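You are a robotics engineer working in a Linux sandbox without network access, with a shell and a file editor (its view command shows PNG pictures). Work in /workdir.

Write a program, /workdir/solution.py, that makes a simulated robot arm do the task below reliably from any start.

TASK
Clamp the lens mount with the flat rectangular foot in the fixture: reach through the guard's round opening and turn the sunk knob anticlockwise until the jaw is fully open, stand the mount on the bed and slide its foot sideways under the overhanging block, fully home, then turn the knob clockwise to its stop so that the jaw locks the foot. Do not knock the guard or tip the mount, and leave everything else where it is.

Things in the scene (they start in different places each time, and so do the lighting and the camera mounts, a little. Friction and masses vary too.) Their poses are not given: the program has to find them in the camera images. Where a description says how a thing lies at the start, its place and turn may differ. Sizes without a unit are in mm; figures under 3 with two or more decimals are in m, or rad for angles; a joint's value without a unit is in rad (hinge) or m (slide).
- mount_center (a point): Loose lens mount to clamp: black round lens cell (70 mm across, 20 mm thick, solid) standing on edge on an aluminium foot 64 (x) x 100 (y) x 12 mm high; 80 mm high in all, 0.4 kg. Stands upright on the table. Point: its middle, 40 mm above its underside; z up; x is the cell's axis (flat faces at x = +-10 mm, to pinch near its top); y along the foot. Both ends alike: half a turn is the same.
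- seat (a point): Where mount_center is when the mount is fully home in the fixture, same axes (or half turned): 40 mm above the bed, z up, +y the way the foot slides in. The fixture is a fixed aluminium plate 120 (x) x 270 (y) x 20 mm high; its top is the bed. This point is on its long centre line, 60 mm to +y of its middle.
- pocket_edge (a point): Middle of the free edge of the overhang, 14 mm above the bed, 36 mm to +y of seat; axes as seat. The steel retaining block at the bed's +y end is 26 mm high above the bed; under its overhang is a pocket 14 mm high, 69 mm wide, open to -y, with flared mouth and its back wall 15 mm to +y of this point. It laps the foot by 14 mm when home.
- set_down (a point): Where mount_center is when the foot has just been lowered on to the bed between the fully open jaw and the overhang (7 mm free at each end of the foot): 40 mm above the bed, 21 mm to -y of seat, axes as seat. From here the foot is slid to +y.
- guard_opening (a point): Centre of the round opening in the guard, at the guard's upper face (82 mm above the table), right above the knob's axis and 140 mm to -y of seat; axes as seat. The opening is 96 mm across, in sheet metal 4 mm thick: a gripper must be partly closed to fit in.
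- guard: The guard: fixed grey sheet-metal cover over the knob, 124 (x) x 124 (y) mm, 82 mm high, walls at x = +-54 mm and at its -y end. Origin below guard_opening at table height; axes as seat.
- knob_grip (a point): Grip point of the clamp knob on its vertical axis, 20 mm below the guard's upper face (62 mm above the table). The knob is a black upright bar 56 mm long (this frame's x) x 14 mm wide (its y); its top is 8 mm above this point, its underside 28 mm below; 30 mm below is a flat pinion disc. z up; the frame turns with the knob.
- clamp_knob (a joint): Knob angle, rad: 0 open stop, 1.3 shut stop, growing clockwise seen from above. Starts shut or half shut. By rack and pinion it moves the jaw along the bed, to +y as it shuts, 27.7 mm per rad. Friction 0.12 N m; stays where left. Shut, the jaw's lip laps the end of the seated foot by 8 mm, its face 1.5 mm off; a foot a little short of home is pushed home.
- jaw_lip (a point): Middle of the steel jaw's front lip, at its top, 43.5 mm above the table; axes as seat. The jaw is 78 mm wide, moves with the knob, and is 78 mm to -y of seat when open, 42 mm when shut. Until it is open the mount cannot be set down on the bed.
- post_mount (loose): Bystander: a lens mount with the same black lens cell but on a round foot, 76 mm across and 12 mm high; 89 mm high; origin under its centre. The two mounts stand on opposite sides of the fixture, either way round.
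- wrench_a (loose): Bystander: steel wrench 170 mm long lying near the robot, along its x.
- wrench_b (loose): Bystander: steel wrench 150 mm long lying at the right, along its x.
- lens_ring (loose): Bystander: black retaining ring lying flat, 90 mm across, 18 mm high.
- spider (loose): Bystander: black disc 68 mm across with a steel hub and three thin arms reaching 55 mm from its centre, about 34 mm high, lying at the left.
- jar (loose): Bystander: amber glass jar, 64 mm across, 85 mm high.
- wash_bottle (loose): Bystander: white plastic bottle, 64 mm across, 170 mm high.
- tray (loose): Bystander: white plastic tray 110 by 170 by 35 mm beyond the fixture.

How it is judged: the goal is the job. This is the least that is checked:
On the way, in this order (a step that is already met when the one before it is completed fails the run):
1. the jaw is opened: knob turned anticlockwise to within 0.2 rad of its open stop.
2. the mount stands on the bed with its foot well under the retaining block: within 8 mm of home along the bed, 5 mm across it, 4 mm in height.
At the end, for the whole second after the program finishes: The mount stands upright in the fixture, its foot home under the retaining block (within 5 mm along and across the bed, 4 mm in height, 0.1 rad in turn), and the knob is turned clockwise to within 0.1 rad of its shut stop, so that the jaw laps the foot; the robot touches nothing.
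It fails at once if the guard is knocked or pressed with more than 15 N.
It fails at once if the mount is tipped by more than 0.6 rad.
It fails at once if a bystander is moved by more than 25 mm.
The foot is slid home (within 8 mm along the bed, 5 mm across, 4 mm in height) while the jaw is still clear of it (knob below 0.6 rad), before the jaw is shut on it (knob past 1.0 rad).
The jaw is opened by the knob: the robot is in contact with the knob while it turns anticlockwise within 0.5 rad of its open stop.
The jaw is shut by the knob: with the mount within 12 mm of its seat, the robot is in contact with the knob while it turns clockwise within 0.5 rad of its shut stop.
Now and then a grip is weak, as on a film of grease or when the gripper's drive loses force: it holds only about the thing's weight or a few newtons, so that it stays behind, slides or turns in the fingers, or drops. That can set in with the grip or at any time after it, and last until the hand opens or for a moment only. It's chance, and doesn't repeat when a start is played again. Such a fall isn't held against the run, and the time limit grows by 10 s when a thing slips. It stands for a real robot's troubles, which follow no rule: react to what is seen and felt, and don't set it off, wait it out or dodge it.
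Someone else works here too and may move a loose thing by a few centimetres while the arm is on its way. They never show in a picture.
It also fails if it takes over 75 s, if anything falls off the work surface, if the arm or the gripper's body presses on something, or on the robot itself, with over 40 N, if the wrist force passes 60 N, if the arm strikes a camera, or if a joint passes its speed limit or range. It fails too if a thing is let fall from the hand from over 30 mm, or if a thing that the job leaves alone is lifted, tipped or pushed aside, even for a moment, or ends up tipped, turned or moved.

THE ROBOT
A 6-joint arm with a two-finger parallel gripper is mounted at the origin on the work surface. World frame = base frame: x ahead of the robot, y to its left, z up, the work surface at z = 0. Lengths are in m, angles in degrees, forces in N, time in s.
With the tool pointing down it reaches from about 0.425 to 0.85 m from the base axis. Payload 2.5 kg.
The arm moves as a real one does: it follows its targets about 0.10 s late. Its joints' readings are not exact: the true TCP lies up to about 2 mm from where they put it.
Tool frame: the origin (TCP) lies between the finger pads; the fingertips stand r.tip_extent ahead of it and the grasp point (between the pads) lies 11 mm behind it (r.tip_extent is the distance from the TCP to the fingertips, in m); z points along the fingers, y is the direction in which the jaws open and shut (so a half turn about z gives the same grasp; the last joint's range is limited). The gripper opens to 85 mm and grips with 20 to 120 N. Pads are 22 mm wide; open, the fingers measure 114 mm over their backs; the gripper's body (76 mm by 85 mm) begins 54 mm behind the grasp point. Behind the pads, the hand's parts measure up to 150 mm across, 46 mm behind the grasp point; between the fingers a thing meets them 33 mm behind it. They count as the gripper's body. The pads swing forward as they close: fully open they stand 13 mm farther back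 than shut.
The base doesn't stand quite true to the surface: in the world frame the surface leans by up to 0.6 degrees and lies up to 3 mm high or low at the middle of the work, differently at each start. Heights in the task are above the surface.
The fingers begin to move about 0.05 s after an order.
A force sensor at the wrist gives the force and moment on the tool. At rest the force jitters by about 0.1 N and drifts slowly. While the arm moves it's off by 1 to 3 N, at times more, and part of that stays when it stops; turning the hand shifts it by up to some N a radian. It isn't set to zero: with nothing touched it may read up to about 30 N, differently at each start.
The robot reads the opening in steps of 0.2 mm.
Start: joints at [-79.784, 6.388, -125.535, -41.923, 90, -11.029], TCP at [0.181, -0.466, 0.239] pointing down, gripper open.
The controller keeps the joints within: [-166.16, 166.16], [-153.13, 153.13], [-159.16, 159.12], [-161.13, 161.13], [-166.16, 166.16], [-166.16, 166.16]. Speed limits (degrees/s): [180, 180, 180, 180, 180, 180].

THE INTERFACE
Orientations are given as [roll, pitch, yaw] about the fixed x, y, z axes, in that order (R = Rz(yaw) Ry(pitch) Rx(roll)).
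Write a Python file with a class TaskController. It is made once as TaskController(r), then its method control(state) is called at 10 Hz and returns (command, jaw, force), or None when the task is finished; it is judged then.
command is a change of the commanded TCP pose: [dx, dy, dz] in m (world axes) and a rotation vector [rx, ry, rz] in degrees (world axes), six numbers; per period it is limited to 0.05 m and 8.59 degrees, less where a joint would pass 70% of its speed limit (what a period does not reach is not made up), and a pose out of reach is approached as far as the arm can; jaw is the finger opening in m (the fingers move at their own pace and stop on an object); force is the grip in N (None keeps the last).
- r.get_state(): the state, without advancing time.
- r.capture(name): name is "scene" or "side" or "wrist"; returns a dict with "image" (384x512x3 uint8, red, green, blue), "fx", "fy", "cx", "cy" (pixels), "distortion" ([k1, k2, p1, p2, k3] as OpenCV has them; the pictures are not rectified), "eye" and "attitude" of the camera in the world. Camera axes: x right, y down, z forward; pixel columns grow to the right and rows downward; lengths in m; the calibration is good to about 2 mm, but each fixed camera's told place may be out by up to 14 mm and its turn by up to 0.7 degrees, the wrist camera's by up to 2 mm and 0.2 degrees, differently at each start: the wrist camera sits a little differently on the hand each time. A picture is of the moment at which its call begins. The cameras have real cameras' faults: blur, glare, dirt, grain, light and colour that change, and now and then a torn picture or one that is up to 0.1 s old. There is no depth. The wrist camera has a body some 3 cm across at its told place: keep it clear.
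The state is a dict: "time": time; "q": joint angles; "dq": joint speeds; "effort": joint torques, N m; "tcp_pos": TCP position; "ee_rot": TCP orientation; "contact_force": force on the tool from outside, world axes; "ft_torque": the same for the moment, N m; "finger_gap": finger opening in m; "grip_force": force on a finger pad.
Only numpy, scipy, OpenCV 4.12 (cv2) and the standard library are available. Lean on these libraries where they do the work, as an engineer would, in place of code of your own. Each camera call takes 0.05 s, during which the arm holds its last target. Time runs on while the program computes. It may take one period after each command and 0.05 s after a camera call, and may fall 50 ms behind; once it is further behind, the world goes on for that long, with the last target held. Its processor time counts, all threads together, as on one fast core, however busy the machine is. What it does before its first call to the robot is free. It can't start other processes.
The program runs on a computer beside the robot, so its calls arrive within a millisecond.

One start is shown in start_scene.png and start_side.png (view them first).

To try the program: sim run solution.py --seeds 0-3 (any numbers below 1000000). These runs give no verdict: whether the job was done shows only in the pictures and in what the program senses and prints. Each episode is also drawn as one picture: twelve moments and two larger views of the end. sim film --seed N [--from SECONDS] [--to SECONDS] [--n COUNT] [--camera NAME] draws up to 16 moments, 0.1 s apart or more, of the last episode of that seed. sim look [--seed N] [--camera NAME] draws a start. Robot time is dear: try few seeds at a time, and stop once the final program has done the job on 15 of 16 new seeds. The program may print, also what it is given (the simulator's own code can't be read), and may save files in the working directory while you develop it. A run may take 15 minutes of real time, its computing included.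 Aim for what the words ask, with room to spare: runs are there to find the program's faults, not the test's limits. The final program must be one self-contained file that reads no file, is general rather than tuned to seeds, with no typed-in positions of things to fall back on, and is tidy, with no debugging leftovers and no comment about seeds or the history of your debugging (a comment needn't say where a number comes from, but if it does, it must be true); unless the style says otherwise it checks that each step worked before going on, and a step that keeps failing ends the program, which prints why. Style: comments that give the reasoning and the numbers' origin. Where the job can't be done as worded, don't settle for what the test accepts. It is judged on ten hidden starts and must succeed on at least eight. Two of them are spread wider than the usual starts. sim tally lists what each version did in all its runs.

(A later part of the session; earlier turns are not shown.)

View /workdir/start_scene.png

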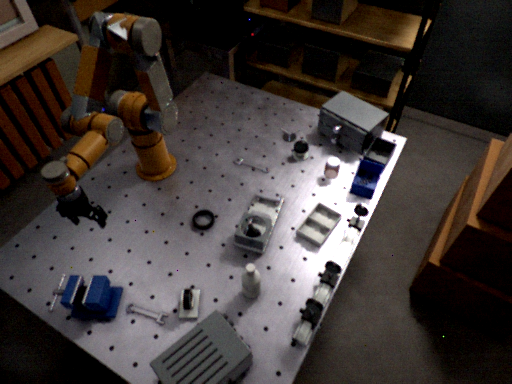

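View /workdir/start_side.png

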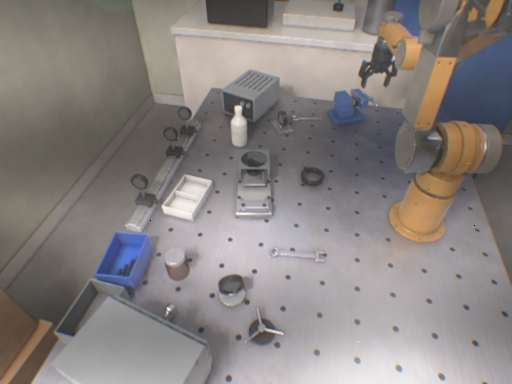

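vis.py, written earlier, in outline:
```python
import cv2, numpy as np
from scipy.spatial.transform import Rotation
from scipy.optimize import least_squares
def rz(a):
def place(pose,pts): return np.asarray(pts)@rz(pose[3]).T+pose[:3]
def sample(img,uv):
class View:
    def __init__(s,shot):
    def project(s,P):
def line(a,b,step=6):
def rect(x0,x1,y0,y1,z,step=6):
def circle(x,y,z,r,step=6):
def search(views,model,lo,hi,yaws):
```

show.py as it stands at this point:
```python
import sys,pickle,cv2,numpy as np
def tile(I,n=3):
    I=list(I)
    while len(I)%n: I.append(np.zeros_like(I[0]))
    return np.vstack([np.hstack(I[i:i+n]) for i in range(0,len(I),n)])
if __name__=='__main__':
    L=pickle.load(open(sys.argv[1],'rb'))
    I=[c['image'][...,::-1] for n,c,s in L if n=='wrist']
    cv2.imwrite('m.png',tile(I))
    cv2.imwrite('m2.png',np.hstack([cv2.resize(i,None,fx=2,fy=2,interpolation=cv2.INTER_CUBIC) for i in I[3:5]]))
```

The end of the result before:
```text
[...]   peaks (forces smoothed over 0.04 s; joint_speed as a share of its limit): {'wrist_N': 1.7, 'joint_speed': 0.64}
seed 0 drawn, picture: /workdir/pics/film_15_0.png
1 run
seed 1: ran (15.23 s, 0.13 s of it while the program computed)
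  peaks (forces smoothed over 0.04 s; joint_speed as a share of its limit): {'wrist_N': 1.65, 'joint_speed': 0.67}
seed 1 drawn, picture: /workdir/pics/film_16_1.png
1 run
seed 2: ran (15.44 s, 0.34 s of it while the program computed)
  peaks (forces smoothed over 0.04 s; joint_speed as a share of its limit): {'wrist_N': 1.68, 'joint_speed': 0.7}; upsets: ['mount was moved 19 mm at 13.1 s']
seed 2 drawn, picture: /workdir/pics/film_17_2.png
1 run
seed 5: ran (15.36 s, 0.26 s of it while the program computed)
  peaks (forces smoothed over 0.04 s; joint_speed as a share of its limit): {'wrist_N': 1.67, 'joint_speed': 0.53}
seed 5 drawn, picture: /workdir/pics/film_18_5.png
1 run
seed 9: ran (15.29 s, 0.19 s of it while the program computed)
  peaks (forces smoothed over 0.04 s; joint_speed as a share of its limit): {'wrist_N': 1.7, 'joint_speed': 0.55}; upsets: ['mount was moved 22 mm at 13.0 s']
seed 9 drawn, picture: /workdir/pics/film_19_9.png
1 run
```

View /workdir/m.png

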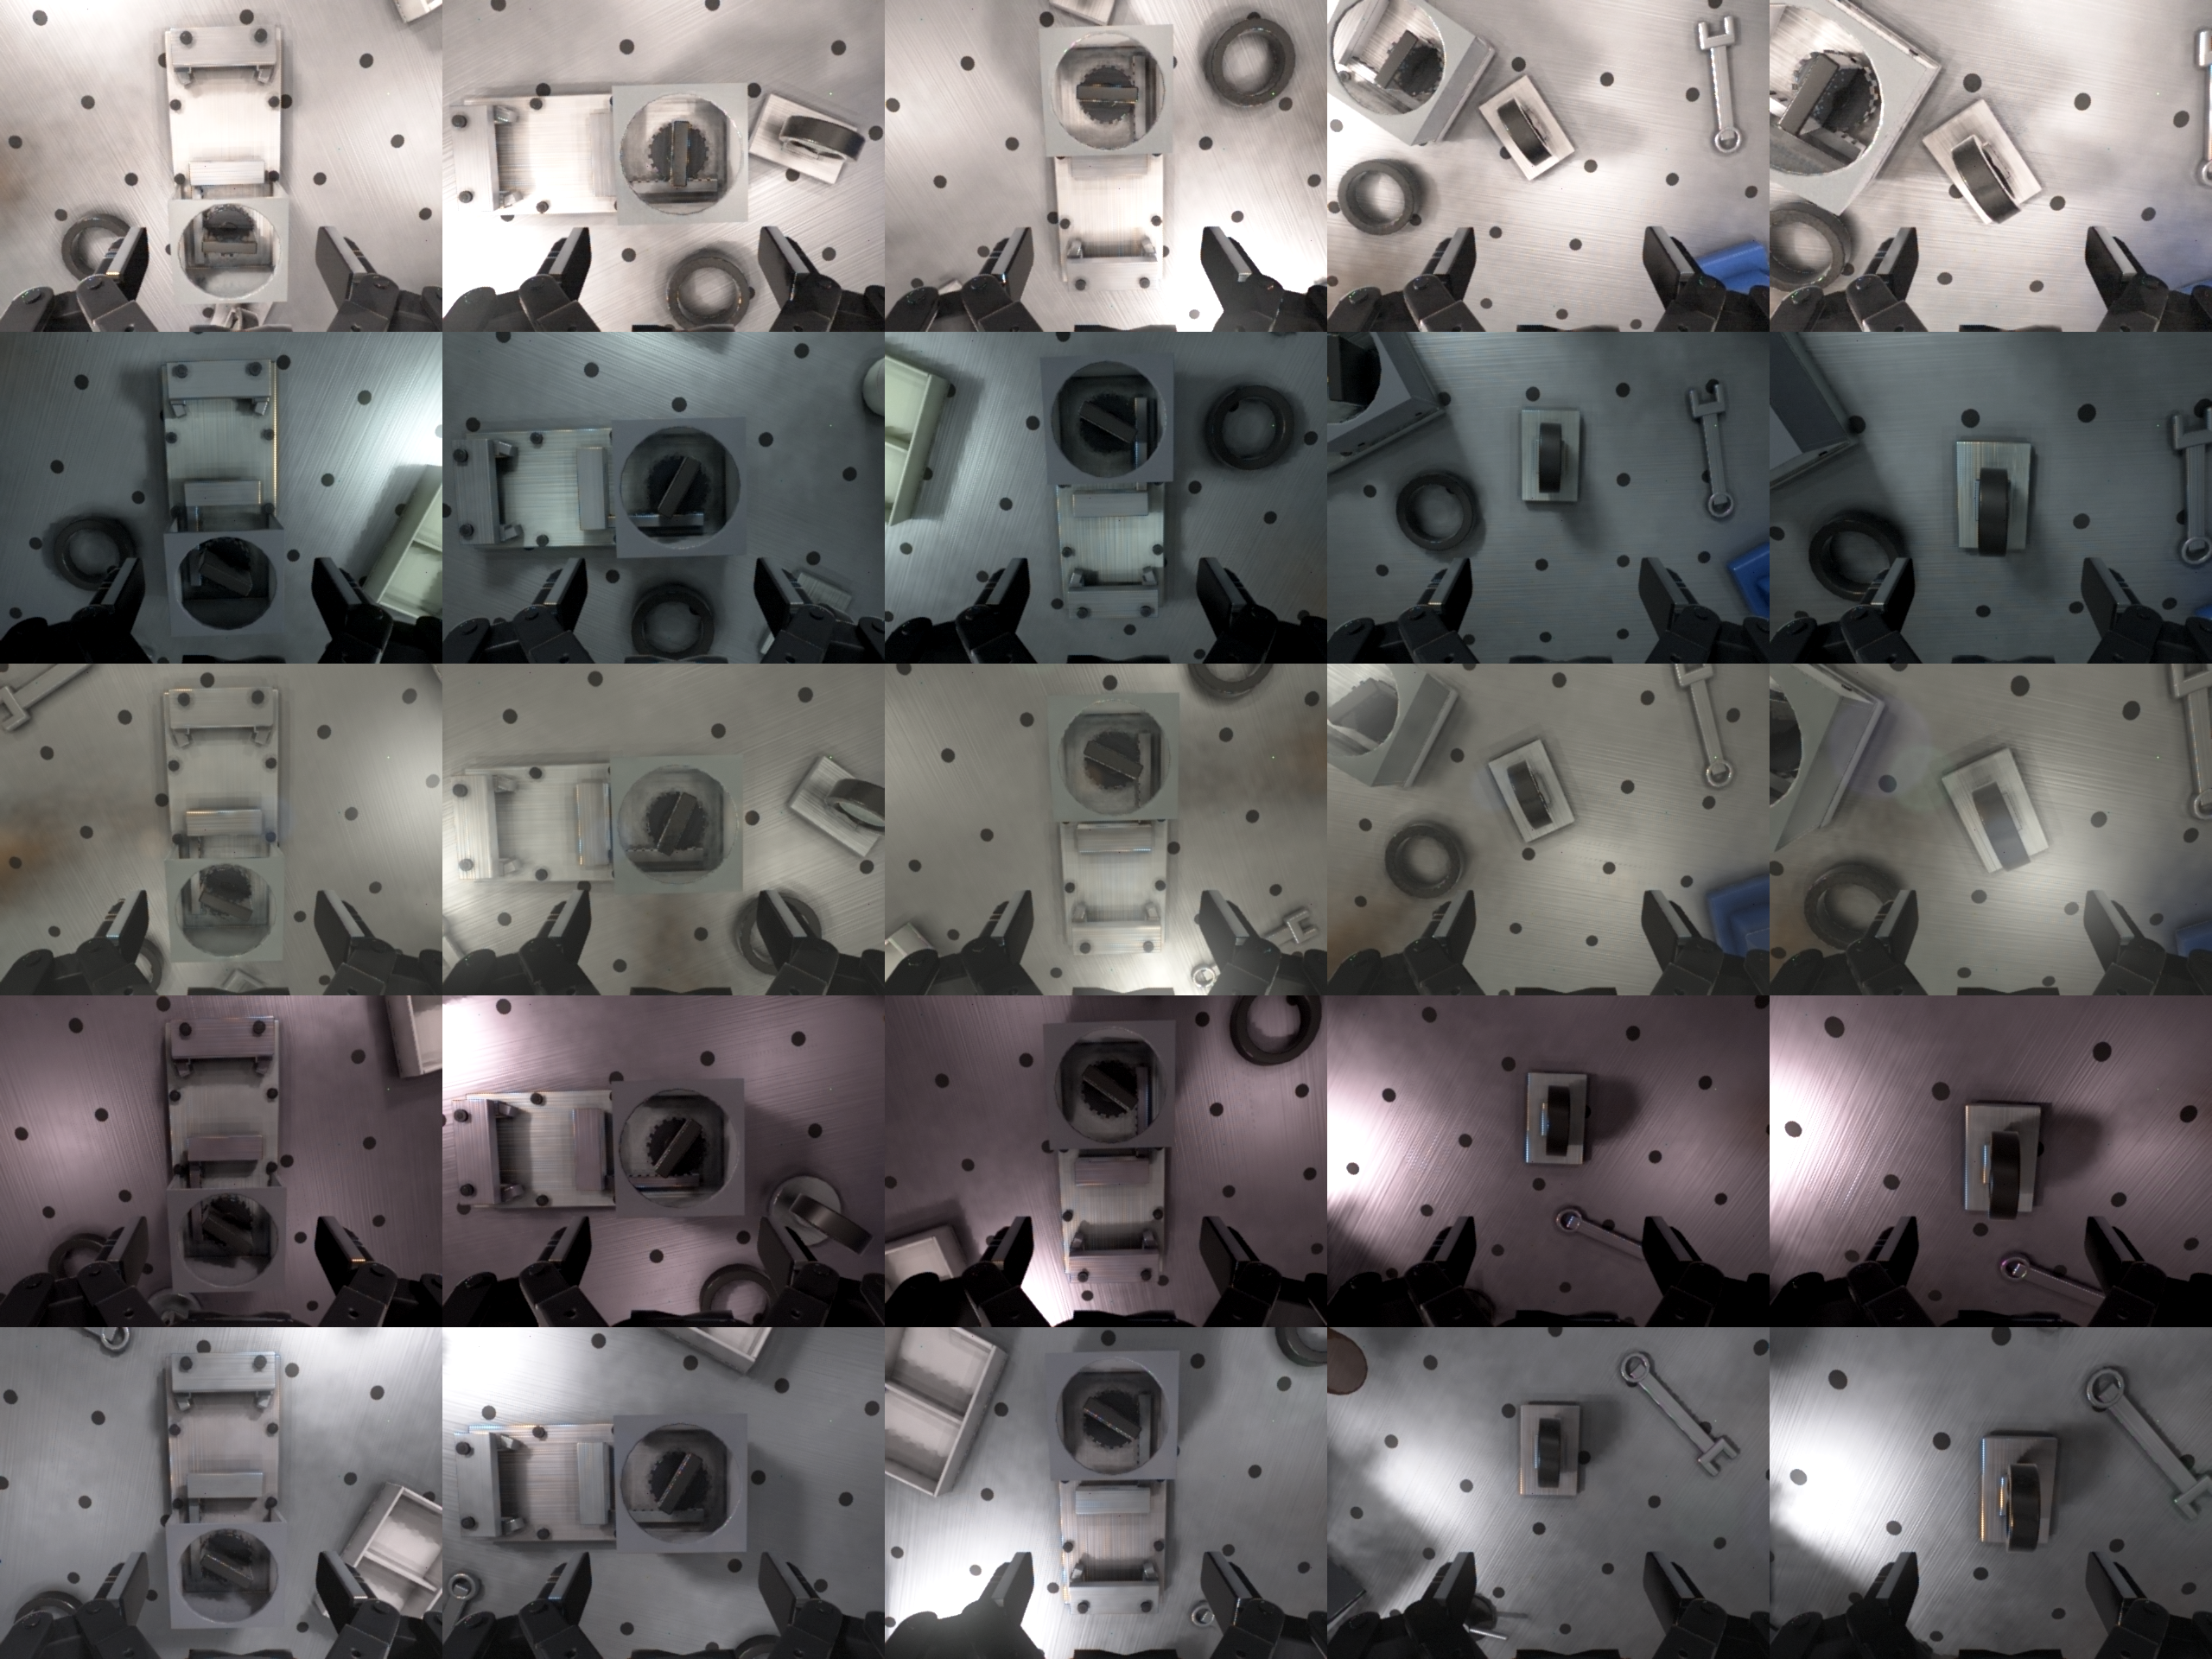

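```bash
cd /workdir; cat > t2.py <<'E'
from vis import *; from show import *
np.set_printoptions(suppress=True,linewidth=200)
def edges(v,pose,model,reach):
    P=place(pose,model[:,:3]); T=model[:,3:6]@rz(pose[3]).T
    u=v.project(P); t=v.project(P+T*MM)-u; t/=np.linalg.norm(t,axis=1,keepdims=True); n=np.c_[-t[:,1],t[:,0]]
    d=np.arange(-reach-1,reach+1.01,.25)
    prof=np.mean([sample(v.log,(u+a*t)[:,None]+d[:,None]*n[:,None]) for a in(-1.5,0,1.5)],0)
    g=np.abs(prof[:,8:]-prof[:,:-8])/2; d=d[4:-4]; k=g.argmax(1); gm=g.max(1)
    ok=(k>0)&(k<len(d)-1)&(gm>.01)&(sample(v.free,u[None])[0]>.99)
    return ok,u+d[k,None]*n,n
def refine(V,pose,model):
    for reach in(5,3,2,2):
        E=[edges(v,pose,model,reach) for v in V]
        f=lambda p:np.concatenate([((v.project(place(p,model[ok,:3]))-u[ok])*n[ok]).sum(1) for v,(ok,u,n) in zip(V,E)])
        r=least_squares(f,pose,loss='cauchy',f_scale=.7,x_scale=[MM,MM,MM,.01]); pose=r.x
    return pose,np.median(abs(r.fun))
P=pickle.load(open('data/P.pk','rb')); A={}
gx,gy=np.meshgrid(np.arange(75,-75,-.25),np.arange(90,-215,-.25),indexing='ij')
for s in (0,1,2,5,9):
    L=pickle.load(open(f'data/c{s}.pkl','rb'))
    for n,c,st in L[2:][::3]:
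        Rt=Rotation.from_euler('xyz',st['ee_rot'],degrees=True); print('  ',(Rt.inv().apply(c['eye']-st['tcp_pos'])*1e3).round(2),(Rt.inv()*Rotation.from_euler('xyz',c['attitude'],degrees=True)).as_euler('xyz',degrees=True).round(2))
    V=[View(c) for n,c,_ in L[5:8]]
    p,e=refine(V,P[s][0],np.vstack([circle(0,-140,82,48,3),line((60,-70,20),(60,75,20),5),line((-60,-70,20),(-60,75,20),5),line((-45,36,46),(45,36,46),8)])); print(s,p*[1e3,1e3,1e3,57.3],e)
    # triangulate screws
    for sc in[(35,56,50),(-35,56,50),(51,0,24),(-51,0,24)]:
        U=[]
        for v in V:
            u=v.project(place(p,np.array(sc)*MM))
            for it in range(4):
                w=cv2.getRectSubPix(v.log,(23,23),tuple(u)); m=(w<(np.percentile(w,10)+np.percentile(w,70))/2).astype(np.uint8)
                k,lab,stt,cen=cv2.connectedComponentsWithStats(cv2.morphologyEx(m,cv2.MORPH_OPEN,np.ones((4,4)))); j=1+stt[1:,4].argmax(); u=u+cen[j]-11-1
            U.append(u)
        r=least_squares(lambda q:np.concatenate([v.project(place(p,q*MM))-u for v,u in zip(V,U)]),np.array(sc,float)); print('     screw',r.x.round(1),r.fun.round(1))
    A[s]=(V,p)
out=[]
for z,k in[(24,0),(46,0),(82,1),(82,2)]:
    im=np.mean([sample(V[k].log,V[k].project(place(p,np.dstack([gx,gy,0*gx+z])*MM))) for V,p in A.values()],0)
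    im=cv2.cvtColor(cv2.normalize(im,None,0,255,cv2.NORM_MINMAX).astype(np.uint8),cv2.COLOR_GRAY2BGR)
    for y in range(-210,91,10):
        for x in range(-70,71,10): cv2.circle(im,((90-y)*4,(75-x)*4),1 if x%50 or y%50 else 3,(0,0,255),-1)
    out.append(im)
cv2.imwrite('m.png',tile(out,2))
E
python3 t2.py
```

View /workdir/m.png

```text
   [  84.45   -4.73 -134.08] [-18.95   0.01  89.99]
   [  84.65   -4.72 -134.25] [-18.93   0.03  89.99]
   [  84.62   -4.78 -134.19] [-18.93   0.02  89.99]
0 [536.66196198 -72.59498505   2.00952743 -24.61683123] 0.7375633586332667
     screw [35.1 60.  47.4] [-1.2  0.  -0.7 -1.1 -0.1 -0.8]
     screw [-34.8  59.3  48. ] [-1.1  0.1 -0.6 -1.  -0.1 -0.7]
     screw [52.4 -0.7 21.8] [-1.4  0.1 -0.8 -1.  -0.2 -0.8]
     screw [-51.6  -1.7  21.9] [-0.9  0.1 -0.7 -0.8 -0.1 -0.7]
   [  84.49   -4.72 -134.15] [-18.94   0.02  89.99]
   [  84.64   -4.7  -134.14] [-18.92   0.01  90.  ]
   [  84.58   -4.76 -134.3 ] [-18.93   0.03  89.99]
1 [463.62375149  -1.32865292  -0.33627038  24.18202441] 0.7136416523091188
     screw [34.2 59.7 48.7] [ 0.8  0.   0.2 -0.5  1.5  0.3]
     screw [-35.4  59.8  49.9] [ 1.1 -0.1  0.2 -0.1  1.5  0.3]
     screw [50.5 -1.2 22.4] [ 1.1  0.   0.4 -0.3  1.5  0.5]
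     screw [-59.   -3.3  33.4] [ 2.5 -0.6  2.6  4.5 -2.4  2.3]
   [  84.45   -4.74 -134.13] [-18.94   0.01  89.99]
   [  84.58   -4.72 -134.19] [-18.93   0.01  90.  ]
   [  84.62   -4.76 -134.36] [-18.93   0.04  89.99]
2 [480.99743514   8.08243297  -1.27388082 -20.913333  ] 0.6869759532626718
     screw [33.8 60.4 46. ] [-1.7  0.1 -1.1 -1.1 -0.5 -1.3]
     screw [-36.5  59.4  46.7] [-1.6  0.1 -1.3 -1.  -0.7 -1.5]
     screw [50.9 -0.9 21.7] [-1.6  0.1 -1.1 -1.2 -0.4 -1.1]
     screw [-53.2  -1.8  21.9] [-1.6  0.2 -1.  -0.8 -0.8 -1. ]
   [  84.49   -4.72 -134.15] [-18.94   0.01  89.99]
   [  84.65   -4.73 -134.18] [-18.92   0.01  89.99]
   [  84.59   -4.68 -134.26] [-18.93   0.01  89.99]
5 [543.2455082  -12.08515453  -5.09456133 -10.57467122] 0.5065954621495127
     screw [35.2 64.9 40.8] [-0.8  0.1  0.6  0.9 -2.1  1. ]
     screw [-36.8  65.2  41. ] [-0.8  0.1  0.7  0.8 -1.9  1. ]
     screw [53.2  2.6 12.3] [-1.   0.1  0.7  0.6 -1.8  1. ]
     screw [-59.4   6.2   5.8] [ 5.9 -1.   1.4  4.3  1.6  0.7]
   [  84.49   -4.72 -134.15] [-18.94   0.02  89.99]
   [  84.6    -4.72 -134.14] [-18.93   0.01  90.  ]
   [  84.6    -4.69 -134.23] [-18.93   0.02  89.99]
9 [541.63547272 117.97200794  -2.43586646  14.94468028] 0.6951440243493096
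     screw [35.  62.1 42.5] [-1.6  0.1 -0.2 -0.1 -1.7 -0.1]
     screw [-36.   62.9  42.5] [-1.6  0.1 -0.  -0.  -1.9  0. ]
     screw [52.3  0.4 14.9] [-1.9  0.1 -0.3 -0.6 -1.4 -0.2]
     screw [-60.9   6.    3.1] [ 4.1 -0.9  0.7  4.4 -0.4 -0.1]
```

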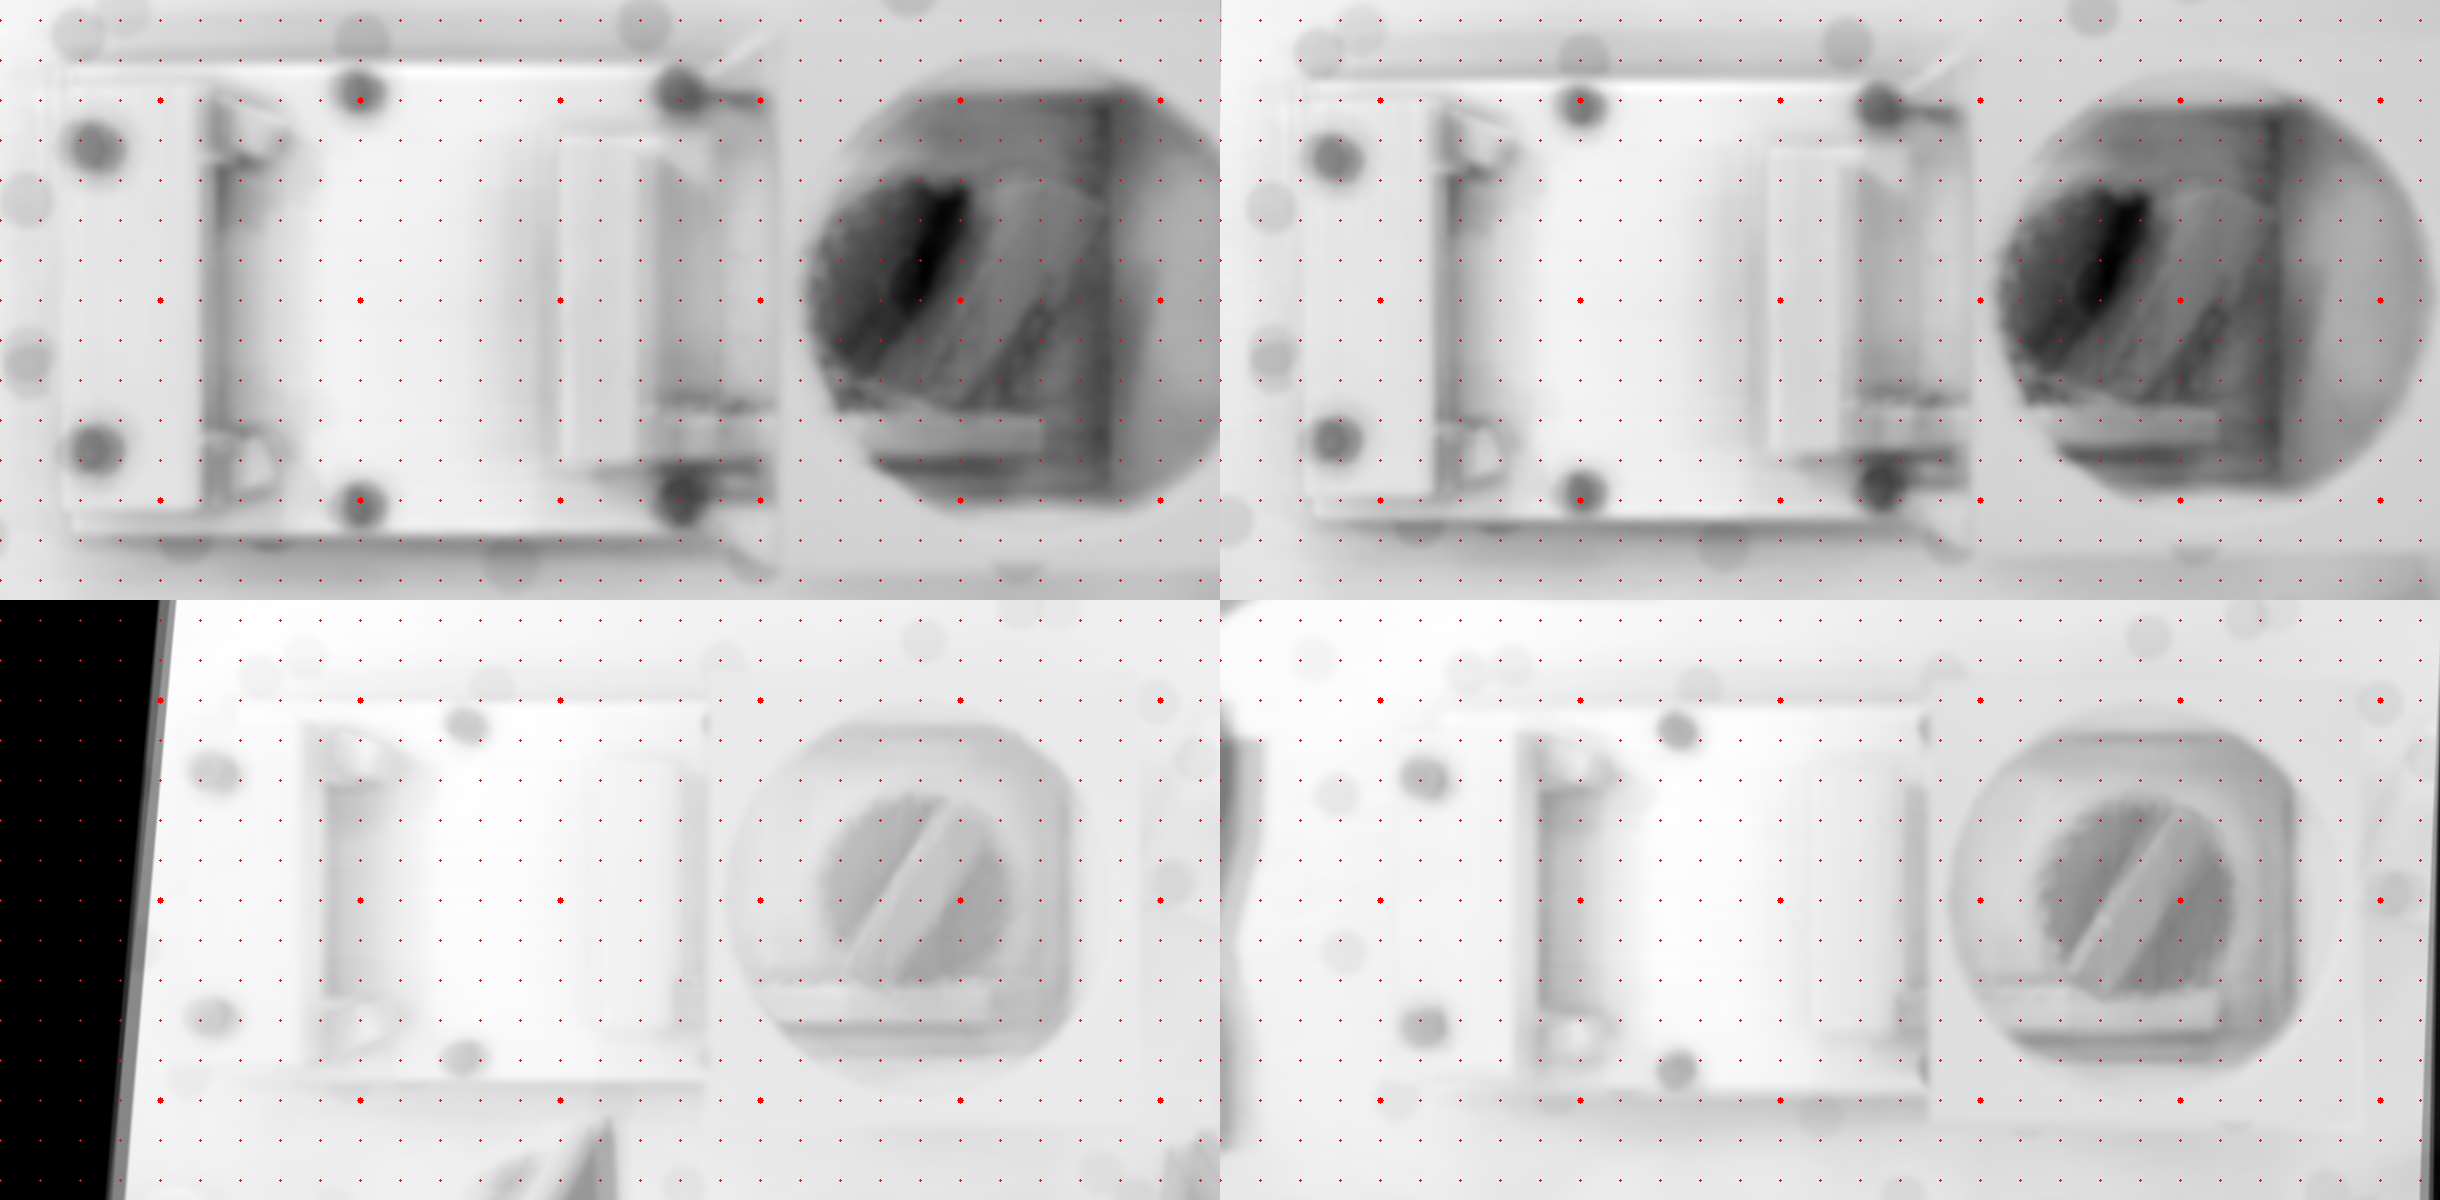

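```bash
cd /workdir; cat > vis2.py <<'E'
from vis import *
from scipy.cluster.hierarchy import fclusterdata
def ground(v,uv,z=0):
    K=np.array([[v.f[0],0,v.c[0]],[0,v.f[1],v.c[1]],[0,0,1]])
    n=cv2.undistortPoints(np.asarray(uv,float).reshape(-1,1,2),K,v.k)[:,0]
    return np.c_[n,np.ones(len(n))]
def holes(v):
    dark=cv2.morphologyEx(v.log,cv2.MORPH_BLACKHAT,np.ones((27,27),np.uint8))
    peak=cv2.dilate(dark,np.ones((7,7),np.uint8))
    m=((dark>.5*peak)&(peak>.25)).astype(np.uint8)
    out=[]
    for c in cv2.findContours(m,cv2.RETR_LIST,cv2.CHAIN_APPROX_NONE)[0]:
        if not 15<len(c)<90: continue
        (u,w),(a,b),ang=cv2.fitEllipse(c); A=cv2.contourArea(c)
        if a<.7*b or abs(A/(np.pi*a*b/4)-1)>.06 or A<.9*cv2.contourArea(cv2.convexHull(c)) or v.free[c[:,0,1],c[:,0,0]].min()<1: continue
        M=cv2.moments(c); out.append((M['m10']/M['m00'],M['m01']/M['m00']))
    return np.array(out)
def calibrate(V):
    H=[ground(v,holes(v)) for v in V]; k=np.concatenate([[i]*len(h) for i,h in enumerate(H)]); rays=np.vstack(H)
    E=np.array([v.eye for v in V]); Rs=np.array([v.R for v in V])
    sig=np.r_[[1.5*MM]*3,[np.radians(.2)]*3,2*MM,[np.radians(.4)]*2]
    def cams(x):
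        x=x*sig; T=Rotation.from_rotvec([x[7],x[8],0]).as_matrix(); o=np.array([.55,0,0])
        return (E+Rs@x[:3]-o-[0,0,x[6]])@T+o, T.T@Rs@Rotation.from_rotvec(x[3:6]).as_matrix()
    def hit(x):
        e,R=cams(x); d=np.einsum('nij,nj->ni',R[k],rays); return e[k,:2]-d[:,:2]*(e[k,2]/d[:,2])[:,None]
    x=np.zeros(9)
    for tol in(12*MM,3*MM):
        h=hit(x); i,j=np.nonzero(np.triu(np.linalg.norm(h[:,None]-h,axis=2)<tol,1))
        def f(x):
            h=hit(x); return np.r_[(h[i]-h[j]).ravel()/(.8*MM),x*.5]
        r=least_squares(f,x,loss='soft_l1'); x=r.x
    print('   pairs',len(i),'before',np.median(abs(f(0*x)))*.8,'after',np.median(abs(r.fun))*.8,(x*sig*[1e3,1e3,1e3,57.3,57.3,57.3,1e3,57.3,57.3]).round(2))
    e,R=cams(x)
    for v,a,b in zip(V,e,R): v.eye,v.R=a,b
def edges(v,pose,model,reach):
    P=place(pose,model[:,:3]); T=model[:,3:6]@rz(pose[3]).T
    u=v.project(P); t=v.project(P+T*MM)-u; t/=np.linalg.norm(t,axis=1,keepdims=True); n=np.c_[-t[:,1],t[:,0]]
    d=np.arange(-reach-1,reach+1.01,.25)
    prof=np.mean([sample(v.log,(u+a*t)[:,None]+d[:,None]*n[:,None]) for a in(-1.5,0,1.5)],0)
    g=np.abs(prof[:,8:]-prof[:,:-8])/2; d=d[4:-4]; k=g.argmax(1); gm=g.max(1)
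    ok=(k>0)&(k<len(d)-1)&(gm>.01)&(sample(v.free,u[None])[0]>.99)
    return ok,u+d[k,None]*n,n
def refine(V,pose,model):
    for reach in(6,4,3,2,2):
        E=[edges(v,pose,model,reach) for v in V]
        f=lambda p:np.concatenate([((v.project(place(p,model[ok,:3]))-u[ok])*n[ok]).sum(1) for v,(ok,u,n) in zip(V,E)])
        r=least_squares(f,pose,loss='cauchy',f_scale=.7,x_scale=[MM,MM,MM,.01]); pose=r.x
    return pose,np.median(abs(r.fun))
E
cat > t3.py <<'E'
from vis2 import *; from show import *
np.set_printoptions(suppress=True,linewidth=200,precision=2)
P=pickle.load(open('data/P.pk','rb')); A={}
gx,gy=np.meshgrid(np.arange(75,-75,-.25),np.arange(90,-215,-.25),indexing='ij')
SC=np.vstack([circle(s*x,y,z,r,2) for s in(1,-1) for x,y,z,r in[(35,60,48,6),(52,0,22,5.5)]])
for s in (0,1,2,5,9):
    L=pickle.load(open(f'data/c{s}.pkl','rb'))
    V=[View(c) for n,c,_ in L[2:8]]; calibrate(V)
    V=[View(c) for n,c,_ in L[2:]]; calibrate(V)
    if s==0:
        v=V[1]; d=ground(v,holes(v))@v.R.T; print((v.eye[:2]-d[:,:2]*(v.eye[2]/d[:,2:])).T*1e3)
    V=V[3:6]
    p,e=refine(V,P[s][0],np.vstack([circle(0,-140,82,48,3),SC])); print(s,p*[1e3,1e3,1e3,57.3],e)
    for v in V:
        q,e=refine([v],p,np.vstack([circle(0,-140,82,48,3),SC])); print('       ',(q-p)*[1e3,1e3,1e3,57.3],e)
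    for nm,m in[('circ',circle(0,-140,82,48,3)),('sc',SC)]:
        q,e=refine(V,p,m); print('     ',nm,(place(q,m[:,:3].mean(0))-place(p,m[:,:3].mean(0)))@rz(p[3])*1e3,e)
    A[s]=(V,p)
out=[]
for z,k in[(22,0),(22,2),(46,0),(46,2),(82,1),(70,1)]:
    im=np.mean([sample(V[k].log,V[k].project(place(p,np.dstack([gx,gy,0*gx+z])*MM))) for V,p in A.values()],0)
    im=cv2.cvtColor(cv2.normalize(np.maximum(im,3.6),None,0,255,cv2.NORM_MINMAX).astype(np.uint8),cv2.COLOR_GRAY2BGR)
    for y in range(-210,91,10):
        for x in range(-70,71,10): cv2.circle(im,((90-y)*4,(75-x)*4),1 if x%50 or y%50 else 3,(0,0,255),-1)
    out.append(im)
cv2.imwrite('m.png',tile(out,2))
E
python3 t3.py
```

View /workdir/m.png

```text
   pairs 75 before 1.7112395805981007 after 0.21830294157465513 [ 1.96 -0.99  2.   -0.02 -0.39  0.88  0.43  0.29 -0.  ]
   pairs 105 before 1.5443957339715264 after 0.22262091259239725 [ 1.78 -1.    2.56 -0.01 -0.37  0.88 -0.11  0.24  0.01]
[[ 300.36  300.87  299.98  402.    400.84  400.55  400.27  487.22  502.38  502.04  501.41  527.58  585.28  602.7   598.3   602.12  601.52  600.94  599.45  600.05  702.77  702.35  701.61  699.34
   699.86  700.51  701.18]
 [  -1.59   98.5  -101.59  298.35   98.13   -1.98 -102.05  -54.59  297.96  197.85   97.64   -5.18 -101.13  297.56  -38.11  197.41   97.16   -3.37 -303.48 -203.43  297.09  196.65   96.76 -304.02
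  -203.78 -103.62   -3.67]]
0 [538.11 -73.28  -0.46 -25.44] 0.5180842355442283
        [ 0.35 -0.01 -0.01  0.08] 0.4909938066440638
        [-0.04 -0.51  0.27 -0.02] 0.4614477236384106
        [-0.3   0.47  0.16 -0.06] 0.4708404081685954
      circ [-0.12  0.13  0.26] 0.5100243191074749
      sc [ 0.11 -0.46  0.57] 0.4712054006896751
   pairs 79 before 1.5136154529463985 after 0.15699563057956778 [ 4.13 -0.11  0.06  0.   -0.5   0.85 -0.25 -0.04  0.49]
   pairs 105 before 1.6581268256499748 after 0.15689587032641228 [ 4.18 -0.22  0.9   0.01 -0.51  0.85 -1.22 -0.01  0.46]
1 [464.96  -1.52   0.01  23.24] 0.525945652336317
        [ 0.22  0.38 -0.47  0.23] 0.48966628876926777
        [ 0.42 -0.28 -0.09 -0.01] 0.5105743633274193
        [-0.33 -0.26  0.31 -0.02] 0.494448526294517
      circ [ 0.19 -0.16 -0.61] 0.5181813282568839
      sc [-0.03  0.15 -0.55] 0.4925334771022557
   pairs 96 before 2.2661406424827613 after 0.22446206301640625 [ 2.29 -1.1   1.06 -0.03 -0.52  0.72 -2.94  0.32 -0.09]
   pairs 132 before 1.99557790920879 after 0.22087973727147325 [ 2.19 -1.25  1.89 -0.04 -0.52  0.72 -3.77  0.29 -0.08]
2 [481.4    8.15   0.27 -21.26] 0.49886394484056595
        [0.38 0.06 0.04 0.11] 0.45788589929173257
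        [ 0.05 -0.29  0.35 -0.03] 0.515486526778842
        [-0.26  0.31 -0.13  0.06] 0.461180200791125
      circ [-0.08  0.14  0.3 ] 0.5162435817576985
      sc [ 0.02 -0.48  0.7 ] 0.4826837921940923
   pairs 82 before 2.8504671230288325 after 0.2400937962163674 [ 2.31  2.21 -0.07 -0.01 -0.53  0.7  -1.78  0.49 -0.05]
   pairs 133 before 2.4561258307160827 after 0.26559957774696663 [ 1.97  2.23 -1.7  -0.05 -0.49  0.7  -0.09  0.5  -0.1 ]
5 [543.79 -10.61  -0.56 -11.13] 0.5072147590688605
        [ 0.34 -0.14  0.08  0.19] 0.4837607814311833
        [-0.15 -0.2   0.08 -0.17] 0.5205314248552453
        [-0.29  0.23 -0.23  0.04] 0.5084890382936724
      circ [0.   0.21 0.5 ] 0.5031539997535069
      sc [-0.07 -0.63  0.56] 0.4887336012433833
   pairs 87 before 1.9883442630982406 after 0.175676006498246 [ 2.56 -0.29  0.54 -0.22 -0.63  0.76 -1.04 -0.16  0.39]
   pairs 114 before 1.849293710824318 after 0.2138328072740503 [ 2.38 -0.18 -0.21 -0.22 -0.61  0.77 -0.3  -0.18  0.36]
9 [542.34 118.58  -0.62  14.18] 0.5043830593778076
        [0.41 0.46 0.1  0.16] 0.46302658262674334
        [ 0.09 -0.25  0.31 -0.02] 0.4665901963689309
        [-0.44  0.01  0.21 -0.07] 0.490872626228072
      circ [0.06 0.15 0.14] 0.5102788003761233
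      sc [-0.04 -0.53  0.84] 0.48355909438023725
```

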